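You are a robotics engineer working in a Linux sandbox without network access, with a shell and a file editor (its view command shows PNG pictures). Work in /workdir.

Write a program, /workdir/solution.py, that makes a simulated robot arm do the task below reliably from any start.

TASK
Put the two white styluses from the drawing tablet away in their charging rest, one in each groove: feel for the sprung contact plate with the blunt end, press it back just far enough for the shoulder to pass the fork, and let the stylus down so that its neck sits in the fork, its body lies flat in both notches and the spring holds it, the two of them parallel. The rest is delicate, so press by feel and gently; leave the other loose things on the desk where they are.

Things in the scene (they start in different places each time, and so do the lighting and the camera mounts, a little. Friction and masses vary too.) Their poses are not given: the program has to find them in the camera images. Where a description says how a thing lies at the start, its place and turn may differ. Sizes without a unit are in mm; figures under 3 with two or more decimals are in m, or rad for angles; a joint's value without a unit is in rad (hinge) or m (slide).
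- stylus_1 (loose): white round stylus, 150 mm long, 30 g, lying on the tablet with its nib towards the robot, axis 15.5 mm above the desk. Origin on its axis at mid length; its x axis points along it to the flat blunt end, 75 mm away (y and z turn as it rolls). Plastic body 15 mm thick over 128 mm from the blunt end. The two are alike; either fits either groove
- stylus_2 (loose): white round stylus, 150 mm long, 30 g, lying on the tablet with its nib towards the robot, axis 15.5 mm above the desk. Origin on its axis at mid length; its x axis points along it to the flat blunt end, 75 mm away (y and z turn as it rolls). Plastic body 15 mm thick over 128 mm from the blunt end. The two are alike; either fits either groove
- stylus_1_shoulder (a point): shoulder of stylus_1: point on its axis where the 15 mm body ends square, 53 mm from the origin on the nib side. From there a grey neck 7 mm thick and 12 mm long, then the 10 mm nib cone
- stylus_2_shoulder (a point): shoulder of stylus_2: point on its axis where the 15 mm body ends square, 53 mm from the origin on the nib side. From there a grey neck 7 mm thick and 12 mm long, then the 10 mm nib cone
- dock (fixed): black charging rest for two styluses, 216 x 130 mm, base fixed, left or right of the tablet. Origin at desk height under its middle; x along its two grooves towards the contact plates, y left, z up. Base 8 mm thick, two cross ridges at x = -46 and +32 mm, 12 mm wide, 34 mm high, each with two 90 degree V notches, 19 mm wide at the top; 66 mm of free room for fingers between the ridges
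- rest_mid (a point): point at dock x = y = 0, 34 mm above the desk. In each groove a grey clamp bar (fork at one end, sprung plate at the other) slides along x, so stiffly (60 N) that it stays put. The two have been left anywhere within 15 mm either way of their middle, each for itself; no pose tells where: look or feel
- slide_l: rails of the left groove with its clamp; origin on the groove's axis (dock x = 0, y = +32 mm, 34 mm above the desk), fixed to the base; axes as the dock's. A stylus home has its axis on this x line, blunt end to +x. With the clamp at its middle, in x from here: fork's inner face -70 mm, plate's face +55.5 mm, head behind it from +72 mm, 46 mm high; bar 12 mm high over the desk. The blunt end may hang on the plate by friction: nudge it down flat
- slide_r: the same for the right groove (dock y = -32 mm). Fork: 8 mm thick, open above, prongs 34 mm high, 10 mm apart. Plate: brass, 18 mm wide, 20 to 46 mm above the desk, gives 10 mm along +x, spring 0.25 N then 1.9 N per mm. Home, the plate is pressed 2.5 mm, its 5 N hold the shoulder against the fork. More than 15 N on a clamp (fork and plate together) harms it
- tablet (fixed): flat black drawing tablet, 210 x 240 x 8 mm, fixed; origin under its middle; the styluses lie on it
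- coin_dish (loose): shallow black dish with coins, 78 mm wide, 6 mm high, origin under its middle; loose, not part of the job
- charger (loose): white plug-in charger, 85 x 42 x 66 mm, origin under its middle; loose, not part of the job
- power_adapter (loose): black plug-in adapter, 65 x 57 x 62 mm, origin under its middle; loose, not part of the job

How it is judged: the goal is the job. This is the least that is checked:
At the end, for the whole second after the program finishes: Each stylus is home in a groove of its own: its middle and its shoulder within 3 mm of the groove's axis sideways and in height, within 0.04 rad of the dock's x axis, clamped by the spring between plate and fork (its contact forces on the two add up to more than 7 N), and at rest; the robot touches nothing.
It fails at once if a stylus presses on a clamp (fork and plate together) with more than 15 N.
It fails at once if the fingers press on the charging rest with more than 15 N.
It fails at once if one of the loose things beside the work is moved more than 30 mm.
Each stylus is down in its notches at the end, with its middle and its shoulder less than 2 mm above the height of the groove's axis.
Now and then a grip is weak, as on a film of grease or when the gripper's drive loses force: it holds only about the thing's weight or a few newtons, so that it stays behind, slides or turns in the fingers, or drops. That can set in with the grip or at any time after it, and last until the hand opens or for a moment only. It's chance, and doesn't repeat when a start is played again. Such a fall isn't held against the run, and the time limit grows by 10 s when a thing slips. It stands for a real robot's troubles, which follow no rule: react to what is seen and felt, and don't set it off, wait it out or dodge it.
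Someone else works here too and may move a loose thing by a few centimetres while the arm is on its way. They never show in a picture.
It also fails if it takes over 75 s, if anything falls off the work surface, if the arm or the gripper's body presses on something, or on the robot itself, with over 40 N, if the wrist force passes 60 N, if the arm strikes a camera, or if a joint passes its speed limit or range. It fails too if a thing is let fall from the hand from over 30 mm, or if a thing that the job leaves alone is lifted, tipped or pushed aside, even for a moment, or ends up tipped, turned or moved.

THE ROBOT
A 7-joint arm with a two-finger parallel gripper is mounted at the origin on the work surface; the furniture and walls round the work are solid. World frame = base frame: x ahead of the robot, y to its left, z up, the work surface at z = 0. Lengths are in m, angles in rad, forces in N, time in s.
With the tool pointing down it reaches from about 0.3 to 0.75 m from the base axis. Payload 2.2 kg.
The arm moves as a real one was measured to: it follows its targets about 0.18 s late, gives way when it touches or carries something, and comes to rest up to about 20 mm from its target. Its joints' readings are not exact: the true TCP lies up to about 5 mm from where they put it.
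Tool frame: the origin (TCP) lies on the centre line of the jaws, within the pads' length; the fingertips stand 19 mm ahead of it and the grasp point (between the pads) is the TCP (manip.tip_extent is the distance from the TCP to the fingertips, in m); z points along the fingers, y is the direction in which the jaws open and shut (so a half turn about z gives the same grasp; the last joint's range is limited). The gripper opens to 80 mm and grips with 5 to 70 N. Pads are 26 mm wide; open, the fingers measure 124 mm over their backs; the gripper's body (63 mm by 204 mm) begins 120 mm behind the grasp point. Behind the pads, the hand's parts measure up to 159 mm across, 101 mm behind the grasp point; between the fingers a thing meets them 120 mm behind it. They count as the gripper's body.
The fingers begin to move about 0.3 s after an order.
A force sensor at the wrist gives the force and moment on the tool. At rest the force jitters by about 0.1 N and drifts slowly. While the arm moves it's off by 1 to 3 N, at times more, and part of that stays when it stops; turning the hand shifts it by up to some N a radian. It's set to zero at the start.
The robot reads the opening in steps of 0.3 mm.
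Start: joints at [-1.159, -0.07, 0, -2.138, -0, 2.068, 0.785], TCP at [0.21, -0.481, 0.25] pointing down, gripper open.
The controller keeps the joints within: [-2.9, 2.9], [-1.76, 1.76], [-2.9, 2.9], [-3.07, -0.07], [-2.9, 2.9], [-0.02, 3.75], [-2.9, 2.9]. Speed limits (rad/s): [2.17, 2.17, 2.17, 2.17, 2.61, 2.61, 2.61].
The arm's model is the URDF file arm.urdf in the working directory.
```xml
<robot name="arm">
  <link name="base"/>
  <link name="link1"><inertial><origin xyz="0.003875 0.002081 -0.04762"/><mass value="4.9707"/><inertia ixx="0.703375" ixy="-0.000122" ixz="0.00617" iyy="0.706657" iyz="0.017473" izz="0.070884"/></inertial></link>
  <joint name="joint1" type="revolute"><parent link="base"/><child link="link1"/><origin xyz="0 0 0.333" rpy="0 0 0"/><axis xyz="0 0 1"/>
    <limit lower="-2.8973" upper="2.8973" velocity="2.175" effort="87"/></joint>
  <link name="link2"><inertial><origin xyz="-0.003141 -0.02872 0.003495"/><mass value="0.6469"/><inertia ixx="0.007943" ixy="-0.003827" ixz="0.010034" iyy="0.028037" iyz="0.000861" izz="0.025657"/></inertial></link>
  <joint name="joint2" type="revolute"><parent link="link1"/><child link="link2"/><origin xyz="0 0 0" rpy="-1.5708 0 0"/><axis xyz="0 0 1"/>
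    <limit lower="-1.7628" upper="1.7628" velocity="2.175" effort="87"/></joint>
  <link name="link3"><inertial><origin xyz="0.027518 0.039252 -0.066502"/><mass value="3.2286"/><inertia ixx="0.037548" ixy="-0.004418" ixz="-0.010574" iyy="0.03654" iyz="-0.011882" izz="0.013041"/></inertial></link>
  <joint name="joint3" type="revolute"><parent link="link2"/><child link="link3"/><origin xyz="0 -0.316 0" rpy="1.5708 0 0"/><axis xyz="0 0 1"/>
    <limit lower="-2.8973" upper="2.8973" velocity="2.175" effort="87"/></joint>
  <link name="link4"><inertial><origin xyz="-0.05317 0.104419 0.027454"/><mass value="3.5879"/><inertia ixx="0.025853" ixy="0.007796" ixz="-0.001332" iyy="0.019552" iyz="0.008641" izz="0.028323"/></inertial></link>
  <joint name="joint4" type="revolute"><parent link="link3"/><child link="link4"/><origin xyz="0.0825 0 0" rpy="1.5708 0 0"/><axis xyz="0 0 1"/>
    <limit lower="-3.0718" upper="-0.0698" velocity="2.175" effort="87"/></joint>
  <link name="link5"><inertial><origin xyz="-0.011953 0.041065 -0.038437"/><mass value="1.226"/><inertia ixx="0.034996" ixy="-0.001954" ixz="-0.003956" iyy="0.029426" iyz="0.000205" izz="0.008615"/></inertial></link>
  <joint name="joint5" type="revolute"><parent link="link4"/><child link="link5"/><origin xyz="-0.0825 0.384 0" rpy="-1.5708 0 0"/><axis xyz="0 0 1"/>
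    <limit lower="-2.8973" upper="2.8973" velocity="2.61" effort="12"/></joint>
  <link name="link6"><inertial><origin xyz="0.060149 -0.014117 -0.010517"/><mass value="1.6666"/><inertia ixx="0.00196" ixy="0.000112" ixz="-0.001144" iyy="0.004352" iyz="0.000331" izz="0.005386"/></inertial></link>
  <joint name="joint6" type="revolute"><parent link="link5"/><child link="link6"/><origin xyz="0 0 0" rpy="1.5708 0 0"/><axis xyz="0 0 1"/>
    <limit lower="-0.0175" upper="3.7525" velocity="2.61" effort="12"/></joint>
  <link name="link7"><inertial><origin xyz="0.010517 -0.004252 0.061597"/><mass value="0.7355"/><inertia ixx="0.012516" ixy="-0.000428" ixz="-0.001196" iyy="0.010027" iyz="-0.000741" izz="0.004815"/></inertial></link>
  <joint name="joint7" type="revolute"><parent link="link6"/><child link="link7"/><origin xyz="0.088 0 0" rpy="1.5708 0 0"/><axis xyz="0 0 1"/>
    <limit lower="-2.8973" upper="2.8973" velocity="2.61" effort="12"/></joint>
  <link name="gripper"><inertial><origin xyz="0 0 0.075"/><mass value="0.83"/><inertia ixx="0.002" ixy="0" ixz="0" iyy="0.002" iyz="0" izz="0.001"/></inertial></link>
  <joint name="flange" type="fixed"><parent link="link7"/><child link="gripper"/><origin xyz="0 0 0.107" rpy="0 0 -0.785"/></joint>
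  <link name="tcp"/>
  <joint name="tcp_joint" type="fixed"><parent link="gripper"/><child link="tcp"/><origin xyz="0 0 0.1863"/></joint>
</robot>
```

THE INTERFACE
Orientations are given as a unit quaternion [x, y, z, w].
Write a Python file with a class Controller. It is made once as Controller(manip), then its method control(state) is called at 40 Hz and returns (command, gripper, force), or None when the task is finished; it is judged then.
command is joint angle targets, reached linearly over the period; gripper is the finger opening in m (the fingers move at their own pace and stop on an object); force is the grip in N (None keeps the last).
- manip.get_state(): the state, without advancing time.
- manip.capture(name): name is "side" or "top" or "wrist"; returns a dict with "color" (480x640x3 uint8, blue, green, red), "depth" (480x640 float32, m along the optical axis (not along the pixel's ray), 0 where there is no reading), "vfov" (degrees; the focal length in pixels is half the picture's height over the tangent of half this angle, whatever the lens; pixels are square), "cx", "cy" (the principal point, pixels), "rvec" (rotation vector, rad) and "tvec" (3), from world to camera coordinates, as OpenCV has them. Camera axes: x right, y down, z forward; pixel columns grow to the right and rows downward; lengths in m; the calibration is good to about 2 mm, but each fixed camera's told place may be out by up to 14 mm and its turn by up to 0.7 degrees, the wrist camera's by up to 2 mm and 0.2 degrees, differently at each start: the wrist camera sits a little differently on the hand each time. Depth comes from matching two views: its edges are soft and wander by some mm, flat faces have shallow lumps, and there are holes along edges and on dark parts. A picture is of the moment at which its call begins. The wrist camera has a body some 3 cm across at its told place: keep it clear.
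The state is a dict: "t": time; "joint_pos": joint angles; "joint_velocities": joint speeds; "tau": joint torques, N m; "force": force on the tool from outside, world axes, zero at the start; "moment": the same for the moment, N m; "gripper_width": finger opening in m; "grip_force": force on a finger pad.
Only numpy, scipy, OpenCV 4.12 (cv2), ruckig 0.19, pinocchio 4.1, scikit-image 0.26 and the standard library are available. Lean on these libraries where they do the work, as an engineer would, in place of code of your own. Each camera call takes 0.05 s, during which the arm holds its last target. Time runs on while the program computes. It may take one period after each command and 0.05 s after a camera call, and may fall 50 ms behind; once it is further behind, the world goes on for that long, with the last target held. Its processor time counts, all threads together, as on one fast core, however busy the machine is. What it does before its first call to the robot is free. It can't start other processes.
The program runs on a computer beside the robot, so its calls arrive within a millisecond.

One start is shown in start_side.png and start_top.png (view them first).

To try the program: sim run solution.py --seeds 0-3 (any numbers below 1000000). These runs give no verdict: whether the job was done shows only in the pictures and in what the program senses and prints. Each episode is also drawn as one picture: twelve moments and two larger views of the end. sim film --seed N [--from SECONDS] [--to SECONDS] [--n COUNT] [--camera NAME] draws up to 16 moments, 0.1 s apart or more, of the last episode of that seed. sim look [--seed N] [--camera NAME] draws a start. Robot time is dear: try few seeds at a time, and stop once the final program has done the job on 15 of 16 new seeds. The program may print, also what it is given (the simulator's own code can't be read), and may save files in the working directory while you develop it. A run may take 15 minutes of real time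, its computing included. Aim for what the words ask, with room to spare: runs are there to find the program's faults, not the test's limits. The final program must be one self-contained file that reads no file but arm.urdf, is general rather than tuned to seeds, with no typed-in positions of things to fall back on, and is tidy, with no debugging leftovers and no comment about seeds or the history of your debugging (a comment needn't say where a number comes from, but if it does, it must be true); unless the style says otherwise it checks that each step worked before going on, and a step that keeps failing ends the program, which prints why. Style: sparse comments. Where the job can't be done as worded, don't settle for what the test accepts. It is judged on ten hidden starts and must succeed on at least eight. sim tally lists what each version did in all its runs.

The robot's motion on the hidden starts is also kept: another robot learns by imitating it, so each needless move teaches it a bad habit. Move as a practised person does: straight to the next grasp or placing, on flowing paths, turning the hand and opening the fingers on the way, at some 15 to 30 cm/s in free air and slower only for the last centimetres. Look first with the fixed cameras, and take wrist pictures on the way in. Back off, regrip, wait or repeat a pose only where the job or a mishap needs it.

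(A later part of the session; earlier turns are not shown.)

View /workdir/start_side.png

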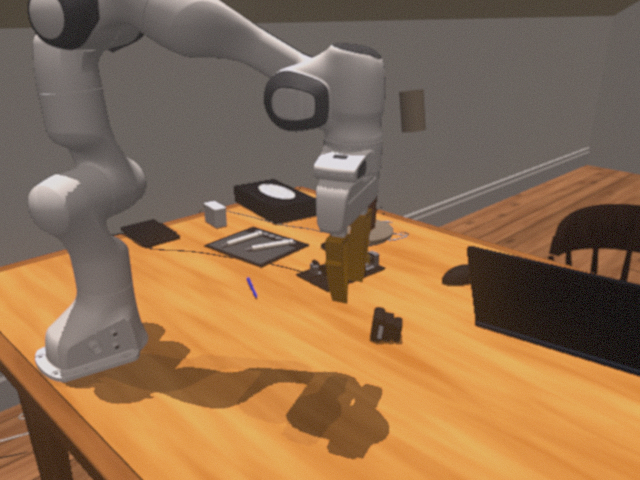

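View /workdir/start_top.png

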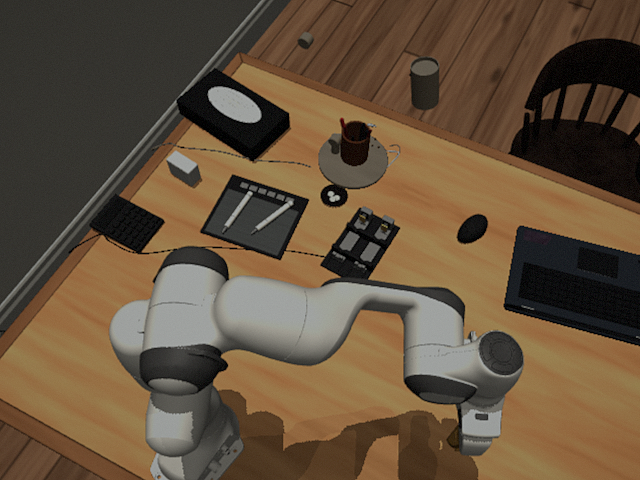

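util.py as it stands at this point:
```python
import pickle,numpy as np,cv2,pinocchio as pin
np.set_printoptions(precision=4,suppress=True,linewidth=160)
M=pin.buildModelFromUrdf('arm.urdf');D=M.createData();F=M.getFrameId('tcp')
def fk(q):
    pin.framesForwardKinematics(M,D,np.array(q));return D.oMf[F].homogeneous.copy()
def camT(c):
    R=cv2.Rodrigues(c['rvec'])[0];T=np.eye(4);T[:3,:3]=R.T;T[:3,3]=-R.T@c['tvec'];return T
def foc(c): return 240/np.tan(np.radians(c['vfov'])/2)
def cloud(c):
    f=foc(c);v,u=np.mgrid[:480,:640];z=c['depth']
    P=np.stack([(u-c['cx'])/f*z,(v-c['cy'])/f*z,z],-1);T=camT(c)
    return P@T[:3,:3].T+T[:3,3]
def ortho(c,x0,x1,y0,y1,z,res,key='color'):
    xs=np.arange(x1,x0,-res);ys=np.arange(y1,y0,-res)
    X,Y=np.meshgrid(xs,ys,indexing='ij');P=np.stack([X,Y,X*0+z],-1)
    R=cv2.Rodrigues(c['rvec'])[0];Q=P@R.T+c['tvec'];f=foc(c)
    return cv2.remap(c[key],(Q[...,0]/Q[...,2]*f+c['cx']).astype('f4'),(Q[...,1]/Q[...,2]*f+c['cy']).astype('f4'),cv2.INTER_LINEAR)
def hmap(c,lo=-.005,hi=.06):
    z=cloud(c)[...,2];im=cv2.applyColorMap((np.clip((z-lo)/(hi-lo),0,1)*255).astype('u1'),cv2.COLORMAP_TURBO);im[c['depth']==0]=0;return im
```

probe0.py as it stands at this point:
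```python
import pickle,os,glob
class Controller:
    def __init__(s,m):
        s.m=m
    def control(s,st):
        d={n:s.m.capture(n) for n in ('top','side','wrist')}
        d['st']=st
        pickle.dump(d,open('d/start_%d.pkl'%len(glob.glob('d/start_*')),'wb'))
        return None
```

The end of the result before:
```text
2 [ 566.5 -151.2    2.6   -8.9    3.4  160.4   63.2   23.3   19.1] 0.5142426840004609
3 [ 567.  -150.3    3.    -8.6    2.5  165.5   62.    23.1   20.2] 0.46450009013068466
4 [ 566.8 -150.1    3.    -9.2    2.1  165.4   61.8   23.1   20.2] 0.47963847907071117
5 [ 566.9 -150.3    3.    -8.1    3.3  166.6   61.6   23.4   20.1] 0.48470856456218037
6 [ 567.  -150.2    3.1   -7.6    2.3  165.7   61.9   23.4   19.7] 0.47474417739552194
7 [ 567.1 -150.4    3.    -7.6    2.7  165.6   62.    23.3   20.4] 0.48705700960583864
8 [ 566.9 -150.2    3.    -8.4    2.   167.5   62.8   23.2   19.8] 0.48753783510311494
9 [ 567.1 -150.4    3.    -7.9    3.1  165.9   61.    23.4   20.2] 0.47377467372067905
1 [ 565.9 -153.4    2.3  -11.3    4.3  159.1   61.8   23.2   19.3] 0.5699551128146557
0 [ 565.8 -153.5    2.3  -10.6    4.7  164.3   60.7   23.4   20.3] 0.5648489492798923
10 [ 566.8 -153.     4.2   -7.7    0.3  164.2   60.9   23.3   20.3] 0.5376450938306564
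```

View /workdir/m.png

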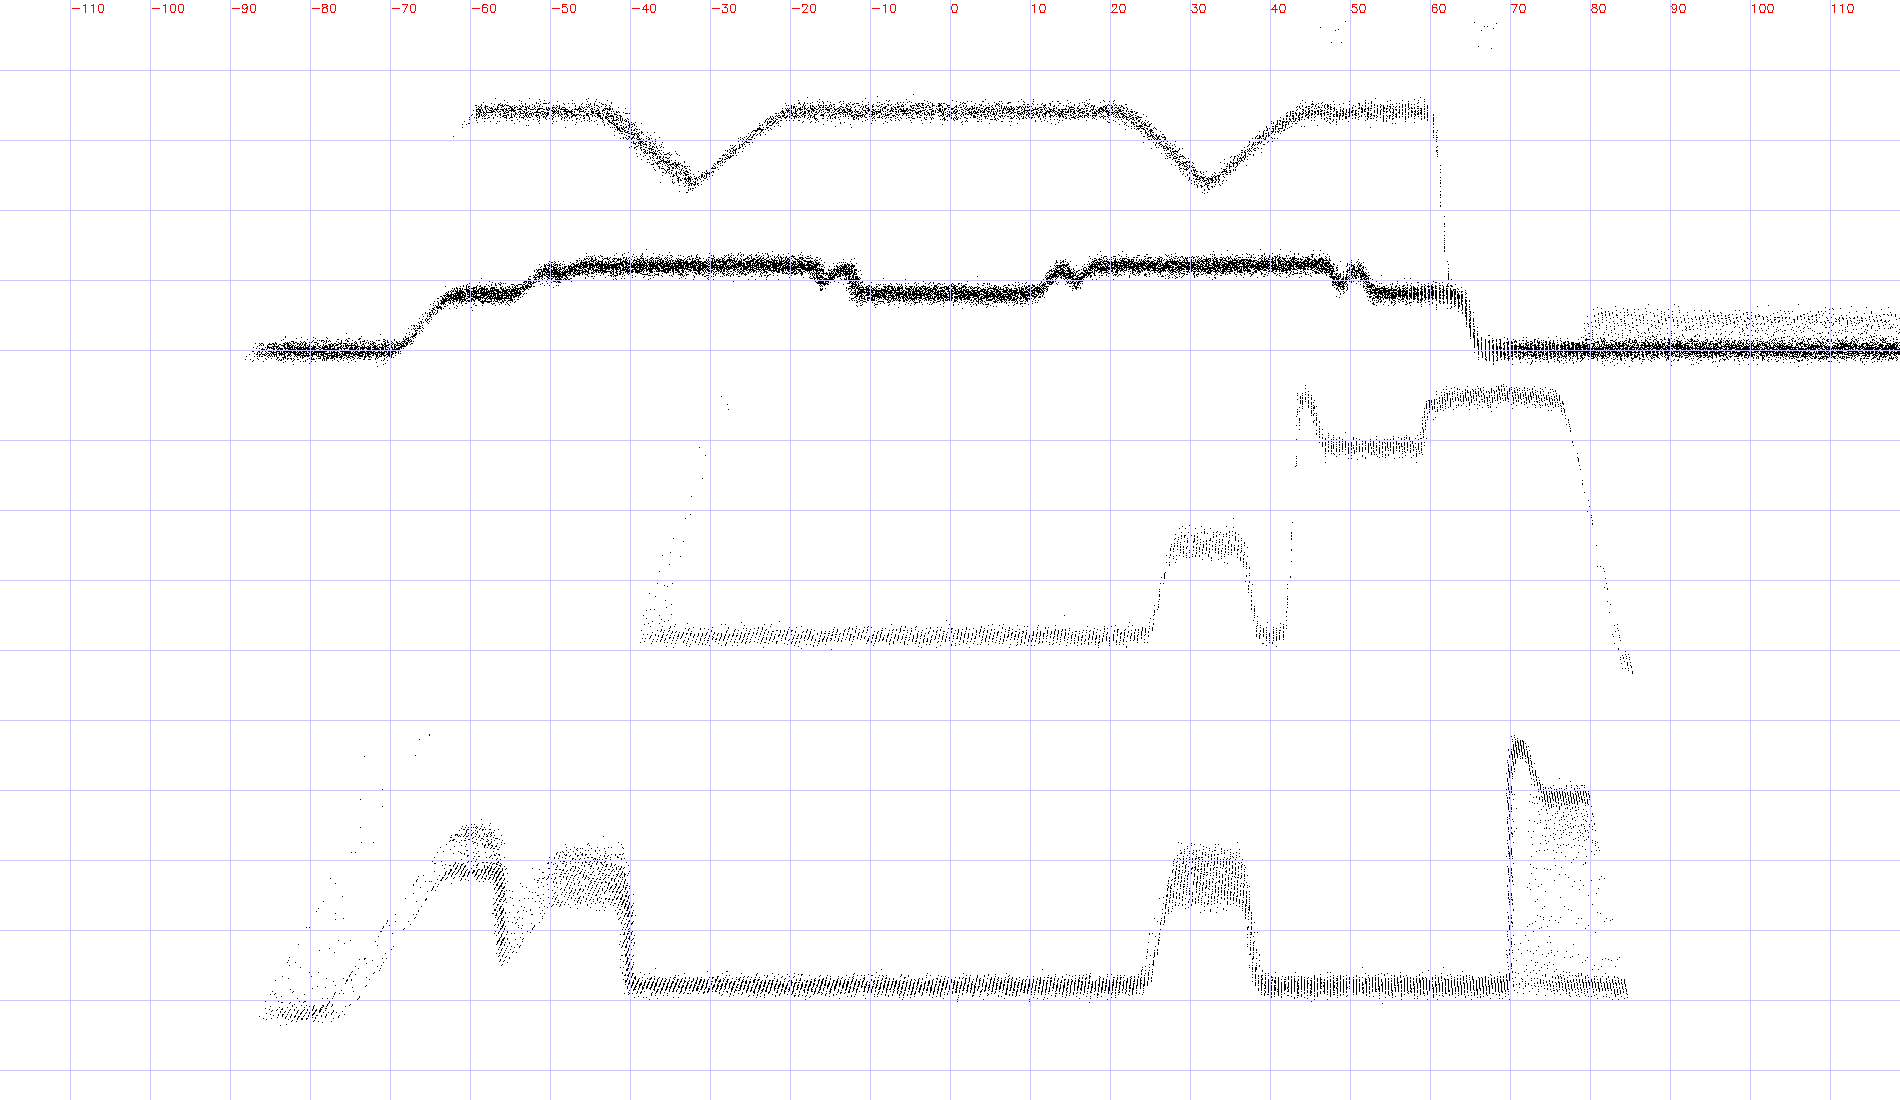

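```bash
cd /workdir; cat > solution.py <<'E'
"""Puts two styluses into their sprung charging rest.

A stylus is described by a frame at the centre of its blunt end: x along it away from the nib, z up.
"""
from collections import deque

import cv2
import numpy as np
import pinocchio as pin
import ruckig
from scipy.optimize import least_squares
from scipy.spatial.transform import Rotation

cv2.setNumThreads(1)

DT = 0.025
UP = np.array([0.0, 0.0, 1.0])
DOWN = np.diag([1.0, -1.0, -1.0, 1.0])

RADIUS, BODY = 0.0075, 0.128
BALANCE = 0.066  # blunt end to the usual grip
BITE = 0.005  # fingertips below the stylus's axis
LYING_Z = 0.0155

GROOVE_Y, GROOVE_Z = (0.032, -0.032), 0.034
PLATE_X, HOME_PRESS = 0.0555, 0.0025
PRELOAD, SPRING = 0.25, 1900.0
FINGER_ROOM = (-0.025, 0.011)  # TCP positions that keep the pads off both ridges
PRESS = 0.004
PASS_Z, ON_FORK_Z, CARRY_Z = 0.043, 0.0396, 0.08

OPENING, GRIP = 0.04, 45.0
FAST, NEAR, SLOW = 0.3, 0.1, 0.012
HOVER = 0.06
TRIES = 5

# The arm's own impedance loop and joint friction, estimated from recorded joint torques.
JOINT_K = np.diag([40.0, 30, 50, 25, 35, 25, 10])
JOINT_D = np.diag([4.0, 6, 5, 5, 3, 2, 1])
FLANGE_K = np.diag([400.0, 400, 400, 15, 15, 15])
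FLANGE_D = np.diag([37.0, 37, 37, 2, 2, 2])
FRICTION = np.array([0.77, 1.05, 0.6, 0.9, 0.7, 0.76, 0.45])
ROTOR = np.diag([0.13, 0.25, 0.1, 0.1, 0.04, 0.04, 0.04])
LEAD = 0.063 + DT
STEERED = [0, 1, 3, 4, 5, 6]


class Mishap(Exception):
    """A step went wrong and can be tried again."""


class Failure(Exception):
    """The job can't go on."""


# ---------------------------------------------------------------- geometry

def shift(x=0.0, y=0.0, z=0.0):
    T = np.eye(4)
    T[:3, 3] = x, y, z
    return T


def matrix(pose):
    T = shift(*pose[:3])
    T[:3, :3] = Rotation.from_euler("xyz", pose[3:]).as_matrix()
    return T


def vector(T):
    return np.r_[T[:3, 3], Rotation.from_matrix(T[:3, :3]).as_euler("xyz")]


def frame(origin, x, up=UP):
    x = x / np.linalg.norm(x)
    y = np.cross(up, x)
    y /= np.linalg.norm(y)
    T = shift(*origin)
    T[:3, :3] = np.c_[x, y, np.cross(x, y)]
    return T


def local(T, points):
    return (points - T[:3, 3]) @ T[:3, :3]


def along(stylus, distance):
    """The point on a stylus's axis at this distance from its blunt end."""
    return stylus[:3, 3] - distance * stylus[:3, 0]


def apart(a, b):
    return np.linalg.norm(along(a, BALANCE) - along(b, BALANCE))


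def reversed_stylus(stylus):
    return frame(along(stylus, BODY), -stylus[:3, 0])


# ---------------------------------------------------------------- vision

class Camera:
    def __init__(self, shot):
        self.R, self.t = cv2.Rodrigues(shot["rvec"])[0], shot["tvec"]
        self.focal = shot["depth"].shape[0] / 2 / np.tan(np.radians(shot["vfov"]) / 2)
        self.centre = np.array([shot["cx"], shot["cy"]])
        self.color, self.depth = shot["color"], cv2.medianBlur(shot["depth"], 3)

    def project(self, points):
        seen = points @ self.R.T + self.t
        return seen[..., :2] / seen[..., 2:] * self.focal + self.centre, seen[..., 2]

    def shows(self, point):
        """Whether the point is in the picture with nothing much in front of it."""
        (u, v), depth = self.project(point)
        rows, columns = self.depth.shape
        return 4 < u < columns - 4 and 4 < v < rows - 4 and self.depth[int(v), int(u)] > depth - 0.02


def best_match(layers, templates, angles):
    """Best correlation of each pixel with the turned templates, and the angle that gave it."""
    best, best_angle = np.full(layers[0].shape, -np.inf, "f4"), np.zeros(layers[0].shape)
    size = len(templates[0])
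    for angle in angles:
        turn = cv2.getRotationMatrix2D((size // 2, size // 2), -np.degrees(angle), 1)
        score = sum(cv2.filter2D(layer, -1, cv2.warpAffine(template, turn, (size, size)),
                                 borderType=cv2.BORDER_CONSTANT)
                    for layer, template in zip(layers, templates))
        best_angle[score > best] = angle
        best = np.maximum(best, score)
    return best, best_angle


class Overview(Camera):
    """A fixed camera's picture, resampled to a map of the desk within the arm's reach."""
    CELL = 0.004

    def __init__(self, shot):
        super().__init__(shot)
        x, y = np.meshgrid(np.arange(0.15, 0.85, self.CELL), np.arange(-0.6, 0.6, self.CELL))
        self.grid = np.dstack([x, y, np.full_like(x, LYING_Z)])
        color, self.open = self.sample(self.grid)
        self.warmth = color[..., 2] - color[..., 0]
        self.desk_warmth = np.median(self.warmth[self.open])
        self.white = color.min(axis=2) / np.median(color[self.open][:, 2])

    def sample(self, points):
        pixels, expected = self.project(points)
        pixels = pixels.astype("f4")
        depth = cv2.remap(self.depth, pixels, None, cv2.INTER_NEAREST)
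        unhidden = cv2.morphologyEx(np.uint8(abs(depth - expected) < 0.06), cv2.MORPH_CLOSE, np.ones((3, 3)))
        return cv2.remap(self.color, pixels, None, cv2.INTER_LINEAR).astype("f4"), unhidden > 0

    def patch(self, half_x, half_y, radius):
        n = round(radius / self.CELL)
        y, x = np.mgrid[-n:n + 1, -n:n + 1] * self.CELL
        cover = np.clip((half_x - abs(x)) / self.CELL + 0.5, 0, 1) * np.clip((half_y - abs(y)) / self.CELL + 0.5, 0, 1)
        return cover.astype("f4")

    def pose_at(self, score, angles):
        cell = np.unravel_index(score.argmax(), score.shape)
        return matrix(np.r_[self.grid[cell], 0, 0, angles[cell]])

    def dock(self):
        """The rest's pose and its plates' positions: a dark slab with two grey bars and brass at one end."""
        slab, rim = self.patch(0.108, 0.065, 0.16), self.patch(0.128, 0.085, 0.16)
        bars = self.patch(0.033, 0.047, 0.16) - self.patch(0.033, 0.017, 0.16)
        middle = self.patch(0.045, 0.062, 0.16)
        desk = np.clip(3 * self.warmth / self.desk_warmth - 1.3, -1, 1) * self.open
        grey = np.minimum(self.white, 0.6) * self.open * (desk < 0)
        templates = [(rim - slab) / (rim - slab).sum() - slab / slab.sum(),
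                     2 * (bars / bars.sum() - (middle - bars) / (middle - bars).sum())]
        score, angles = best_match([desk, grey], templates, np.radians(np.arange(-90, 90, 3)))
        if score.max() < 1.2:
            return None
        found = self.pose_at(score, angles)
        found[2, 3] = 0
        options = []
        for yaw in (0, np.pi):
            dock = found @ matrix(np.r_[0, 0, 0, 0, 0, yaw]) @ shift(0.003)
            xs = PLATE_X + np.arange(-0.02, 0.02, 0.001)
            profiles = []
            for groove_y in GROOVE_Y:
                x, y = np.meshgrid(xs, groove_y + np.arange(-0.008, 0.009, 0.002))
                color, _ = self.sample(np.dstack([x, y, np.full_like(x, 0.036)]) @ dock[:3, :3].T + dock[:3, 3])
                profiles.append((color[..., 2] - color[..., 0]).mean(axis=0))
            options.append((sum(np.ptp(p) for p in profiles), dock, [xs[p.argmax()] for p in profiles]))
        return max(options, key=lambda option: option[0])[1:]

    def styluses(self):
        """White bars, the clearest first, taken to have their nibs towards the robot."""
        core, wide = self.patch(0.06, 0.005, 0.07), self.patch(0.06, 0.02, 0.07)
        flanks = wide - self.patch(0.06, 0.01, 0.07)
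        clear = cv2.erode(np.uint8(self.open), np.ones((5, 5)))
        thin = cv2.morphologyEx(self.white, cv2.MORPH_TOPHAT, np.ones((7, 7)))
        layer = np.float32(self.white > 0.72) * (thin > 0.25) * clear
        score, angles = best_match([layer], [core / core.sum() - flanks / flanks.sum()],
                                   np.radians(np.arange(-90, 90, 5)))
        found = []
        while score.max() > 0.25 and len(found) < 4:
            middle = self.pose_at(score, angles)
            found.append(middle @ shift(BODY / 2))
            offset = abs(local(middle, self.grid))
            score[(offset[..., 0] < BODY) & (offset[..., 1] < 0.03)] = 0
        return found


def box_distance(points, centre, half):
    outside = abs(points - centre) - half
    return np.linalg.norm(np.maximum(outside, 0), axis=-1) + np.minimum(outside.max(axis=-1), 0)


def dock_distance(points):
    """Signed distance to the desk and the fixed parts of the rest, in the rest's frame."""
    x, y, z = points[..., 0], abs(points[..., 1]), points[..., 2]
    ridges = box_distance(np.stack([abs(x + 0.007), y, z], -1), [0.039, 0, 0], [0.006, 0.061, 0.034])
    notches = (z - GROOVE_Z - abs(y - 0.032)) / np.sqrt(2) + RADIUS
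    base = box_distance(points, 0, [0.108, 0.065, 0.008])
    bars = box_distance(np.stack([x, y, z], -1), [0, 0.032, 0], [0.07, 0.02, 0.012])
    return np.minimum.reduce([z, base, bars, np.maximum(ridges, notches)])


def axis_distance(points, origin, direction):
    offset = points - origin
    return np.sqrt(np.maximum((offset**2).sum(-1) - (offset * direction).sum(-1)**2, 0))


class CloseUp(Camera):
    """A wrist picture as a coloured point cloud."""

    def __init__(self, shot, tool):
        super().__init__(shot)
        self.tool = tool
        depth = self.depth[::2, ::2]
        v, u = np.indices(depth.shape) * 2
        rays = np.dstack([(u - self.centre[0]) / self.focal, (v - self.centre[1]) / self.focal, np.ones(depth.shape)])
        self.points = (rays * depth[..., None] - self.t) @ self.R
        self.valid = depth > 0
        blue, green, red = cv2.split(self.color[::2, ::2].astype("f4"))
        self.white = np.minimum(np.minimum(blue, green), red)
        self.yellow = (red - blue) / (red + 10)
        self.fingers = self.valid & (self.yellow > 0.35) & (local(tool, self.points)[..., 2] < 0.024)
        self.scene = self.valid & ~cv2.dilate(np.uint8(self.fingers), np.ones((5, 5))).astype(bool)

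    def slender_white_points(self):
        height = np.where(self.scene, self.points[..., 2], -0.02).astype("f4")
        span = int(0.036 * self.focal / 2 / np.median(self.depth[::2, ::2][self.scene])) | 1
        filled = cv2.morphologyEx(height, cv2.MORPH_CLOSE, np.ones((5, 5)))
        raised = height - cv2.morphologyEx(filled, cv2.MORPH_OPEN, np.ones((span, span))) > 0.006
        bright = self.white > 0.45 * np.percentile(self.white[::2, ::2], 99.5)
        return self.points[self.scene & raised & bright & (self.yellow < 0.28)]

    def styluses(self, heading, keep=None, count=3):
        """Cylinders of a stylus's size among the points that `keep` accepts, blunt ends towards `heading`."""
        points = self.slender_white_points()
        if keep is not None:
            points = points[keep(points)]
        rng = np.random.default_rng(0)
        found = []
        for _ in range(count):
            if len(points) < 120:
                break
            sample = rng.choice(points, 250)
            a, b = rng.choice(points, (2, 400, 1)) - RADIUS * UP
            directions = (b - a) / (np.linalg.norm(b - a, axis=-1, keepdims=True) + 1e-9)
            best = (abs(axis_distance(sample, a, directions) - RADIUS) < 0.001).sum(axis=1).argmax()
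            guess = frame(a[best, 0], directions[best, 0] * (1 if directions[best, 0] @ heading > 0 else -1))
            axis = self.fit_cylinder(guess, points)
            stylus = self.find_ends(axis, points)
            if stylus is not None:
                found.append(stylus)
            points = points[np.hypot(*local(axis, points)[:, 1:].T) > RADIUS + 0.003]
        return found

    @staticmethod
    def fit_cylinder(axis, points):
        for band in (0.003, 0.002):
            near = local(axis, points)
            near = near[abs(np.hypot(near[:, 1], near[:, 2]) - RADIUS) < band]
            x, y, z = near[::len(near) // 700 + 1].T
            fit = least_squares(lambda p: np.hypot(y - p[0] - p[1] * x, z - p[2] - p[3] * x) - RADIUS,
                                np.zeros(4), loss="cauchy", f_scale=0.0007, x_scale=[1, 20, 1, 20], max_nfev=6).x
            axis = frame((axis @ [0, fit[0], fit[2], 1])[:3], axis[:3, :3] @ [1, fit[1], fit[3]])
        return axis

    def find_ends(self, axis, points):
        near = local(axis, points)
        x = near[abs(np.hypot(near[:, 1], near[:, 2]) - RADIUS) < 0.0015, 0]
        if len(x) < 100:
            return None
        counts, edges = np.histogram(x, np.arange(x.min(), x.max() + 0.006, 0.003))
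        filled = np.flatnonzero(counts > 0.3 * np.percentile(counts, 80))
        run = max(np.split(filled, np.flatnonzero(np.diff(filled) > 2) + 1), key=len)
        x = x[(x > edges[run[0]] - 0.001) & (x < edges[run[-1] + 1] + 0.001)]
        rear, front = np.percentile(x, [0.3, 99.7])
        if not 0.035 < front - rear < BODY + 0.012:
            return None
        if self.shows((axis @ [front + 0.004, 0, RADIUS, 1])[:3]):
            return axis @ shift(front)
        if self.shows((axis @ [rear - 0.004, 0, RADIUS, 1])[:3]):
            return axis @ shift(rear + BODY)
        return None

    def neck_points(self, stylus):
        x, y, z = local(stylus, self.points[self.scene & (self.yellow < 0.28)]).T
        return np.sum((abs(x + BODY + 0.008) < 0.004) & (np.hypot(y, z) < 0.005))

    def align_dock(self, dock):
        """Slides a rough pose over the picture's height map until the ridges match."""
        cell, size, reach = 0.003, 91, 14
        points = local(dock, self.points[self.scene][::3])
        points = points[(abs(points[:, :2]).max(axis=1) < 0.2) & (points[:, 2] < 0.055)]
        edges = (np.arange(size + 2 * reach + 1) - size / 2 - reach) * cell
        seen = np.histogram2d(points[:, 0], points[:, 1], [edges, edges])[0]
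        height = np.histogram2d(points[:, 0], points[:, 1], [edges, edges], weights=points[:, 2])[0]
        height /= np.maximum(seen, 1)
        x, y = (np.indices((size, size)) - size // 2) * cell
        slab = (abs(x) < 0.108) & (abs(y) < 0.065)
        ridges = (abs(abs(x + 0.007) - 0.039) < 0.006) & (abs(y) < 0.061)
        free = (abs(y) > 0.09) | ((abs(abs(y) - 0.032) < 0.017) & (abs(x + 0.007) > 0.045))
        model, weight = np.float32(0.01 * slab + 0.022 * ridges), np.float32(~free)
        mask = np.float32(seen > 0)
        height = np.float32(height)

        def correlate(image, template):
            return cv2.matchTemplate(image, template, cv2.TM_CCORR)

        cost = (correlate(height**2, weight) - 2 * correlate(height, model * weight)
                + correlate(mask, model**2 * weight)) / np.maximum(correlate(mask, weight), 1)
        i, j = np.unravel_index(cost.argmin(), cost.shape)
        return dock @ shift((i - reach) * cell, (j - reach) * cell)

    def fit_dock(self, dock, scale):
        """One robust fit of the rest's shape; None if too little of it agrees."""
        points = local(dock, self.points[self.scene])
        x, y, z = points.T
        in_groove = abs(abs(y) - 0.032)
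        clamp = (in_groove < 0.021) & (abs(x + 0.007) > 0.046)
        stylus = (in_groove < 0.009) & (z > 0.02) & (abs(abs(x + 0.007) - 0.039) > 0.006)
        usable = (abs(x) < 0.125) & (abs(y) < 0.085) & (z < 0.038) & ~clamp & ~stylus
        high, low = points[usable & (z > 0.018)], points[usable & (z <= 0.018)]
        if min(len(high), len(low)) < 150:
            return None
        points = np.vstack([high[::len(high) // 700 + 1], low[::len(low) // 700 + 1]])

        def residual(p):
            return dock_distance(local(matrix(p), points))

        def jacobian(p):
            moved = local(matrix(p), points)
            probes = dock_distance(moved + 3e-4 * np.r_[np.eye(3), -np.eye(3)][:, None])
            normal = (probes[:3] - probes[3:]).T / 6e-4
            return -np.c_[normal, np.cross(moved, normal)]

        fit = least_squares(residual, np.zeros(6), jacobian, loss="soft_l1", f_scale=scale,
                            x_scale=[1, 1, 1, 15, 15, 15], max_nfev=7)
        return dock @ matrix(fit.x) if np.median(abs(fit.fun)) < max(scale, 0.0012) else None

    def plate(self, dock, groove):
        """Where the brass plate's face is along the groove, from its top edge."""
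        x, y, z = local(dock, self.points[self.scene & (self.yellow > 0.3)]).T
        top = (abs(y - GROOVE_Y[groove]) < 0.011) & (abs(z - 0.045) < 0.004) & (abs(x - PLATE_X - 0.004) < 0.026)
        return np.median(x[top]) - 0.0015 if top.sum() > 8 else None


# ---------------------------------------------------------------- motion

class Path:
    """The tool's reference pose: a sum of jerk-limited strokes, which blend where they overlap."""

    def __init__(self, pose):
        self.base, self.goal, self.strokes = pose.copy(), pose.copy(), []

    def add(self, start, goal, speed, accel):
        delta = goal - self.goal
        length = max(np.linalg.norm(delta[:3]), 0.25 * np.linalg.norm(delta[3:]), 1e-6)
        request, profile = ruckig.InputParameter(1), ruckig.Trajectory(1)
        request.target_position = [length]
        request.max_velocity, request.max_acceleration, request.max_jerk = [speed], [accel], [5 * accel]
        ruckig.Ruckig(1).calculate(request, profile)
        self.strokes.append((start, start + profile.duration, profile, delta / length))
        self.goal = goal.copy()

    def halt(self, t):
        self.strokes = [(start, min(end, t), *rest) for start, end, *rest in self.strokes if start < t]
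        self.goal = self.at(t)

    def end(self):
        return max((stroke[1] for stroke in self.strokes), default=0.0)

    def forget(self, t):
        self.base = self.at(t, [stroke for stroke in self.strokes if stroke[1] < t])
        self.strokes = [stroke for stroke in self.strokes if stroke[1] >= t]

    def at(self, t, strokes=None):
        pose = self.base.copy()
        for start, end, profile, direction in self.strokes if strokes is None else strokes:
            pose += direction * profile.at_time(min(max(t, start), end) - start)[0][0]
        return pose


class Arm:
    """Finds the joint targets that make the soft, sticky arm follow a path and exert a wrench."""

    def __init__(self):
        self.model = pin.buildModelFromUrdf("arm.urdf")
        self.data = self.model.createData()
        self.tcp, self.flange = self.model.getFrameId("tcp"), self.model.getFrameId("gripper")
        self.bias, self.trim, self.previous = np.zeros(7), np.zeros(7), None

    def fk(self, q):
        pin.framesForwardKinematics(self.model, self.data, q)
        return self.data.oMf[self.tcp].homogeneous.copy()

    def jacobian(self, q, frame_id):
        return pin.computeFrameJacobian(self.model, self.data, q, frame_id, pin.LOCAL_WORLD_ALIGNED).copy()

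    def ik(self, pose, q):
        goal, q = matrix(pose) @ DOWN, q.copy()
        for _ in range(3):
            now = self.fk(q)
            error = np.r_[goal[:3, 3] - now[:3, 3], pin.log3(goal[:3, :3] @ now[:3, :3].T)]
            q[STEERED] += np.linalg.solve(self.jacobian(q, self.tcp)[:, STEERED], error)
        return q

    def learn_bias(self, state):
        """Tracks the torque the model misses, on joints that slide and so have a known friction."""
        if self.previous is not None:
            dt = state["t"] - self.previous["t"]
            v, v0 = state["joint_velocities"], self.previous["joint_velocities"]
            accel = (v - v0) / dt
            rigid = pin.rnea(self.model, self.data, state["joint_pos"] - v * dt / 2, (v + v0) / 2, accel)
            missed = (state["tau"] + self.previous["tau"]) / 2 - rigid - ROTOR @ accel - FRICTION * np.sign(v)
            sliding = (v * v0 > 0) & (np.minimum(abs(v), abs(v0)) > 0.008)
            self.bias += 2.5 * DT * sliding * (missed - self.bias)

    def command(self, state, path, lead, wrench, touching):
        t, q = state["t"], state["joint_pos"]
        anchor = q.copy()
        anchor[2] = np.clip(q[2], -0.02, 0.02)
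        h = 2 * DT
        before, now, after = (self.ik(path.at(t + s), anchor) for s in (-h, 0, h))
        early, ahead, late = (self.ik(path.at(t + lead + s), anchor) for s in (-h, 0, h))
        speed, accel = (late - early) / (2 * h), (late - 2 * ahead + early) / h**2
        error, lag = now - q, (after - before) / (2 * h) - state["joint_velocities"]
        J = self.jacobian(ahead, self.flange)
        stiffness, damping = JOINT_K + J.T @ FLANGE_K @ J, JOINT_D + J.T @ FLANGE_D @ J
        if not touching:
            self.learn_bias(state)
        self.previous = state
        self.trim += DT * (1.5 * np.diag(stiffness) * np.clip(error, -0.003, 0.003) - 0.5 * self.trim)
        self.trim = np.clip(self.trim, -0.3 * FRICTION, 0.3 * FRICTION)
        slide = np.zeros(7)
        slide[STEERED] = np.clip((speed + 4 * error) / 0.006, -1, 1)[STEERED]
        torque = (damping @ (speed + 0.5 * lag) + (pin.crba(self.model, self.data, q) + ROTOR) @ accel
                  + 0.92 * FRICTION * slide + self.bias + self.trim + self.jacobian(q, self.tcp).T @ wrench)
        target = ahead + np.clip(error, -0.03, 0.03) + np.linalg.solve(stiffness, torque)
        return np.clip(target, self.model.lowerPositionLimit + 0.03, self.model.upperPositionLimit - 0.03)


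# ---------------------------------------------------------------- the job

class Controller:
    def __init__(self, manip):
        self.manip, self.arm = manip, Arm()
        self.job = self.run()
        self.state = self.path = None
        self.opening, self.grip = 0.08, GRIP
        self.lead, self.wrench, self.touching = LEAD, np.zeros(6), False
        self.forces, self.zero = deque(maxlen=8), np.zeros(3)
        self.held = None  # the stylus's frame in the tool's, while one is in the hand
        self.dock, self.plates, self.dock_seen = None, None, False
        self.filled = []

    def control(self, state):
        self.state = state
        self.forces.append(state["force"])
        if self.path is None:
            self.path = Path(vector(self.tool @ DOWN))
        try:
            next(self.job)
        except StopIteration:
            return None
        except Failure as failure:
            print(f"Giving up: {failure}")
            return None
        self.path.forget(self.now - 0.2)
        target = self.arm.command(self.state, self.path, self.lead, self.wrench, self.touching)
        return target, self.opening, self.grip

    # ---- senses

    @property
    def now(self):
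        return self.state["t"]

    @property
    def tool(self):
        return self.arm.fk(self.state["joint_pos"])

    def tare(self):
        self.zero = np.mean(self.forces, axis=0)

    def felt(self):
        """The outside force since the last tare, in the rest's axes."""
        return (np.mean(list(self.forces)[-2:], axis=0) - self.zero) @ self.dock[:3, :3]

    def blunt_end(self):
        return local(self.dock, (self.tool @ self.held)[:3, 3])

    def look(self):
        self.lead = LEAD + DT  # the target is held while the picture is taken
        yield from self.tick()
        self.lead = LEAD
        tool = self.arm.fk(self.manip.get_state()["joint_pos"])
        shot = self.manip.capture("wrist")
        self.state = self.manip.get_state()
        return CloseUp(shot, tool)

    def overview(self, name):
        view = Overview(self.manip.capture(name))
        self.state = self.manip.get_state()
        return view

    # ---- moves

    def tick(self):
        yield
        if self.held is not None and self.state["gripper_width"] < 0.01:
            raise Mishap("the stylus slipped out of the fingers")

    def wait(self, seconds):
        end = self.now + seconds
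        while self.now < end:
            yield from self.tick()

    def go(self, tool, speed=FAST, accel=0.8):
        goal = vector(tool @ DOWN)
        centre = np.arctan2(goal[1], goal[0]) + np.pi / 4  # the yaw at which the last joint is centred
        turn = (goal[5] - centre + np.pi) % (2 * np.pi) - np.pi
        goal[5] = centre + np.clip(turn, -2.8, 2.8)
        self.path.add(self.now + LEAD + DT, goal, speed, accel)

    def goal(self):
        return matrix(self.path.goal) @ DOWN

    def remaining(self):
        delta = self.path.goal - self.path.at(self.now + LEAD)
        return max(np.linalg.norm(delta[:3]), 0.1 * np.linalg.norm(delta[3:]))

    def until(self, distance=0.0, limit=None):
        """Follows the path to within a distance of its goal; stops if a force passes the limit."""
        while self.now + LEAD < self.path.end() and self.remaining() > distance:
            yield from self.tick()
            if limit is not None and np.linalg.norm(self.felt()) > limit:
                self.path.halt(self.now)
                raise Mishap("the hand met something on its way down")

    def rise(self, height):
        goal = self.goal()
        goal[2, 3] = max(goal[2, 3], height)
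        self.go(goal)

    def push(self, force):
        """Makes the arm exert a force, given in the rest's axes, at the held stylus's blunt end."""
        force = self.dock[:3, :3] @ force
        self.wrench = np.r_[force, np.cross(self.tool[:3, :3] @ self.held[:3, 3], force)]

    def release(self):
        self.held, self.opening = None, OPENING
        deadline = self.now + 1.5
        while self.state["gripper_width"] < 0.021:
            if self.now > deadline:
                raise Failure("the fingers don't open")
            if self.state["gripper_width"] > 0.0155:
                self.wrench = np.zeros(6)
            yield
        self.wrench, self.touching = np.zeros(6), False

    # ---- picking

    def grasp_pose(self, stylus, reach):
        return stylus @ shift(-reach, 0, self.manip.tip_extent - BITE) @ DOWN

    def is_home(self, stylus):
        _, y, z = local(self.dock, along(stylus, BALANCE))
        return any(np.hypot(y - GROOVE_Y[groove], z - GROOVE_Z) < 0.012 for groove in self.filled)

    def spot(self, view, stylus):
        """The loose stylus in the picture that is nearest to where one was expected."""
        seen = [other for other in view.styluses(stylus[:3, 0]) if not self.is_home(other)]
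        return min(seen, key=lambda other: apart(other, stylus), default=None)

    def pick(self, stylus, groove):
        reach = BALANCE + 0.5 * (self.plates[groove] - PLATE_X)
        self.opening = OPENING
        for distance in (0.09, 0.02):
            self.go(shift(z=HOVER) @ self.grasp_pose(stylus, reach))
            yield from self.until(distance)
            view = yield from self.look()
            seen = self.spot(view, stylus)
            stylus = stylus if seen is None else seen
        if seen is None:
            raise Mishap("no stylus where one was expected")
        self.go(shift(z=HOVER) @ self.grasp_pose(stylus, reach))
        yield from self.until(0.015)
        self.tare()
        self.go(self.grasp_pose(stylus, reach), NEAR, 0.4)
        yield from self.until(0.03, 8)
        view = yield from self.look()
        stylus = self.spot(view, stylus)
        self.go(self.grasp_pose(stylus, reach), NEAR, 0.4)
        yield from self.until(0.012, 8)
        self.opening = 0.0
        yield from self.until(0, 8)
        deadline = self.now + 1.5
        while self.state["grip_force"] < 0.7 * GRIP and self.now < deadline:
            yield from self.tick()
        self.held = np.linalg.inv(self.grasp_pose(stylus, reach)) @ stylus

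    # ---- placing

    def holding_at(self, groove, press, z):
        """The tool pose that puts the blunt end this far past the free plate, with the stylus level."""
        return self.dock @ shift(self.plates[groove] + press, GROOVE_Y[groove], z) @ np.linalg.inv(self.held)

    def measure_dock(self, view):
        dock = self.dock if self.dock_seen else view.align_dock(self.dock)
        for scale in (0.002, 0.0007):
            yield from self.tick()
            dock = view.fit_dock(dock, scale)
            if dock is None:
                return False
        self.dock, self.dock_seen = dock, True
        return True

    def measure_held(self, view):
        def between_pads(points):
            points = local(view.tool, points)
            return (abs(points[:, 1]) < 0.012) & (points[:, 2] < 0.022 + 0.4 * abs(points[:, 0]))

        for stylus in view.styluses(view.tool[:3, 0], between_pads, 1):
            held = np.linalg.inv(view.tool) @ stylus
            self.held = frame(held[:3, 3], held[:3, 0], -UP)
            return True
        return False

    def take_aim(self, groove):
        view = yield from self.look()
        held = self.measure_held(view)
        docked = yield from self.measure_dock(view)
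        plate = view.plate(self.dock, groove) if docked else None
        if plate is not None:
            self.plates[groove] = plate
        return held and plate is not None

    def carry(self, groove):
        gap = -0.006
        lifted = self.holding_at(groove, gap, CARRY_Z)[2, 3]
        self.rise(lifted)
        yield from self.until(0.045)
        for distance in (0.07, 0.012):
            self.go(self.holding_at(groove, gap, CARRY_Z))
            yield from self.until(distance)
            aimed = yield from self.take_aim(groove)
        if not aimed:
            raise Mishap("can't see both the stylus and the plate")
        self.go(self.holding_at(groove, gap, PASS_Z), 0.06, 0.3)
        yield from self.until(0.012)
        yield from self.take_aim(groove)
        self.go(self.holding_at(groove, gap, PASS_Z), 0.06, 0.3)
        yield from self.until(0.001)

    def press(self, groove):
        """Feels for the plate and presses it back; returns where it was met, relative to where it was seen."""
        met, touched = 0.0, False
        self.touching = True
        self.go(self.holding_at(groove, PRESS, PASS_Z), SLOW, 0.05)
        deadline = self.now + 4
        while self.now < deadline:
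            yield from self.tick()
            x = self.blunt_end()[0] - self.plates[groove]
            if x < -0.003 and not touched:
                self.tare()
                continue
            force = -self.felt()[0]
            if force > 1.5:
                met += 0.4 * (x - (force - PRELOAD) / SPRING - met)
                touched = True
                self.go(self.holding_at(groove, met + PRESS, PASS_Z), SLOW, 0.1)
            ahead = local(self.dock, (matrix(self.path.at(self.now + LEAD)) @ DOWN @ self.held)[:3, 3])
            squeeze = np.clip(ahead[0] - self.plates[groove] - met, 0, PRESS)
            self.push([SPRING * squeeze, 0, 0])
            if force > SPRING * PRESS - 0.3:
                return met
        raise Failure("press")

    def lower(self, groove, met):
        self.go(self.holding_at(groove, met + PRESS, GROOVE_Z - 0.001), SLOW, 0.05)
        drag = 0.0
        while self.now < self.path.end() + 0.6:
            yield from self.tick()
            drag += 0.4 * (np.clip(self.felt()[2], 0, 4) - drag)
            self.push([SPRING * PRESS, 0, -drag])
        self.go(self.holding_at(groove, met + HOME_PRESS, GROOVE_Z - 0.001), SLOW, 0.05)
        for share in np.linspace(1, 0.2, 20):
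            yield from self.tick()
            self.push([SPRING * PRESS * share, 0, -drag * share])

    def inspect(self, groove):
        view = yield from self.look()
        yield from self.measure_dock(view)
        home = self.dock @ shift(self.plates[groove] + HOME_PRESS, GROOVE_Y[groove], GROOVE_Z)
        stylus = self.spot(view, home)
        return stylus, view.plate(self.dock, groove)

    def run(self):
        view = self.overview("top")
        self.dock, self.plates = view.dock()
        loose = view.styluses()[:2]
        loose.sort(key=lambda stylus: np.linalg.norm(stylus[:3, 3] - self.tool[:3, 3]))
        side = local(self.dock, loose[0][:3, 3])[1]
        yield
        for stylus, groove in zip(loose, (1, 0) if side > 0 else (0, 1)):
            yield from self.pick(stylus, groove)
            yield from self.carry(groove)
            met = yield from self.press(groove)
            yield from self.lower(groove, met)
            yield from self.release()
            self.rise(self.tool[2, 3] + 0.045)
            yield from self.until(0.03)
            yield from self.inspect(groove)
            self.filled.append(groove)
        yield from self.until()
E
cat > t_vis.py <<'E'
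from util import *;import time,glob
import solution as S
I=[]
for i in range(9):
    d=pickle.load(open('d/start_%d.pkl'%i,'rb'));c=d['top'];t=time.process_time()
    o=S.Overview(c);dk,pl=o.dock();t1=time.process_time();st=o.styluses();print(i,round(t1-t,3),round(time.process_time()-t1,3),S.vector(dk),np.array(pl)-.0555,len(st))
    im=ortho(c,.25,.85,-.4,.4,.0155,.00125)[:480,:640].copy();px=lambda p:(int((.4-p[1])/.00125),int((.85-p[0])/.00125))
    for s in st:cv2.line(im,px(S.along(s,0)),px(S.along(s,.128)),(0,0,255));cv2.circle(im,px(S.along(s,0)),3,(0,0,255))
    cv2.polylines(im,[np.array([px(dk@[a*.108,b*.065,0,1]) for a,b in((1,1),(1,-1),(-1,-1),(-1,1))])],True,(0,255,0))
    for p,y in zip(pl,S.GROOVE_Y):cv2.circle(im,px(dk@[p,y,0,1]),3,(255,255,0))
    I.append(im)
    if i==0:d0=dk
cv2.imwrite('m.png',np.vstack([np.hstack(I[i:i+3]) for i in(0,3,6)]))
log,pics=pickle.load(open('d/p1.pkl','rb'))
for c in pics:
    T=[time.process_time()];v=S.CloseUp(c,fk(c['st']['joint_pos']));T+=[time.process_time()];st=v.styluses(np.array([1,0,0]));T+=[time.process_time()]
    dk=v.align_dock(d0);T+=[time.process_time()]
    for sc in(.002,.0007):
        dk=v.fit_dock(dk,sc) if dk is not None else None;T+=[time.process_time()]
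    print((np.diff(T)*1e3).round(),None if dk is None else ((S.vector(dk)*1e3).round(1),v.plate(dk,0),v.plate(dk,1)),[((S.vector(s)*1e3).round(1),v.neck_points(s),v.neck_points(S.reversed_stylus(s))) for s in st])
E
OMP_NUM_THREADS=1 python t_vis.py
```

View /workdir/m.png

```text
0 2.306 0.592 [ 0.553  -0.1315  0.      0.      0.      0.1571] [-0.007  0.019] 2
1 1.8 0.582 [ 0.5769 -0.1409  0.      0.      0.     -0.3142] [0.009 0.009] 3
2 1.811 0.569 [ 0.5409  0.1474  0.      0.      0.     -0.2094] [-0.009  0.001] 2
3 1.722 0.579 [ 0.5369  0.1952  0.      0.      0.     -0.2618] [0.019 0.009] 2
4 1.744 0.543 [0.521  0.2042 0.     0.     0.     0.0524] [-0.01   0.011] 2
5 1.742 0.541 [ 0.6169 -0.2008  0.      0.      0.     -0.2618] [0.016 0.007] 2
6 1.621 0.53 [ 0.5769 -0.2034  0.      0.      0.      0.2094] [0.007 0.019] 2
7 1.65 0.535 [ 0.5289  0.1674  0.      0.      0.     -0.2094] [ 0.002 -0.003] 2
8 1.625 0.535 [0.5449 0.1728 0.     0.     0.     0.2618] [0.012 0.005] 4
[75. 52. 26. 40. 21.] (array([ 565.7, -153.4,    2.3,  -11.9,    4.7,  162.4]), np.float64(0.04319057208866853), None) []
[38. 47. 26. 39. 26.] (array([ 565.8, -153.3,    2.3,  -11.9,    4.5,  163.4]), np.float64(0.042901544996439944), None) []
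[ 7. 52. 24. 36. 21.] (array([ 566.4, -151. ,    2.7,   -9.3,    3.2,  162.4]), np.float64(0.04317935116198392), np.float64(0.06913733244140802)) []
[ 6. 51. 32. 48. 49.] (array([ 566.9, -150.3,    3. ,   -8.5,    2.5,  166.7]), np.float64(0.04341682129222388), np.float64(0.06965273223694807)) []
[ 8. 61. 26. 40. 31.] (array([ 566.9, -150.2,    3. ,   -8.9,    2.7,  165.5]), np.float64(0.04343822267297622), np.float64(0.06993282928543992)) [(array([508.6,  55.3,   2.2,  -0. ,   1.1,  14.2]), np.int64(0), np.int64(0))]
[ 8. 57. 24. 32. 46.] (array([ 566.9, -150.2,    3. ,   -8.5,    2.5,  167.4]), None, None) []
[ 7. 57. 32. 37. 30.] (array([ 566.9, -150.1,    3.1,   -8.6,    1.9,  163.9]), None, None) []
[ 7. 53. 32. 37. 25.] (array([ 567. , -150.2,    3. ,   -8.2,    2. ,  166.9]), None, None) []
[ 6. 55. 31. 38. 52.] (array([ 566.9, -150.3,    3. ,   -8.6,    2.2,  168.9]), np.float64(0.04320932062467783), np.float64(0.06989279883110311)) []
[ 8. 65. 29. 41. 38.] (array([ 567. , -150.4,    3. ,   -8. ,    2.6,  169.7]), np.float64(0.043419560569361415), np.float64(0.06957423815519084)) []
[ 8. 55. 23. 29. 22.] (array([ 566.7, -152.9,    4.2,   -7.9,   -0.1,  165.4]), np.float64(0.04301754510208076), None) [(array([601.6, 259.6,  15.6,   0. ,   1.1, 427.4]), np.int64(34), np.int64(0)), (array([606. , 100.8,  17.1,  -0. ,  -2.1, -55.1]), np.int64(25), np.int64(0))]
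[ 7. 53. 22.  3.  0.] None [(array([600. , 261.3,  16.9,   0. ,   0.9, 431.6]), np.int64(51), np.int64(1)), (array([605.6, 102.3,  18.1,   0. ,  -1.9, -58.7]), np.int64(47), np.int64(0))]
[15. 53. 24.  4.  0.] None [(array([606. , 104. ,  18.3,   0. ,  -3.7, -49.6]), np.int64(64), np.int64(0))]
```

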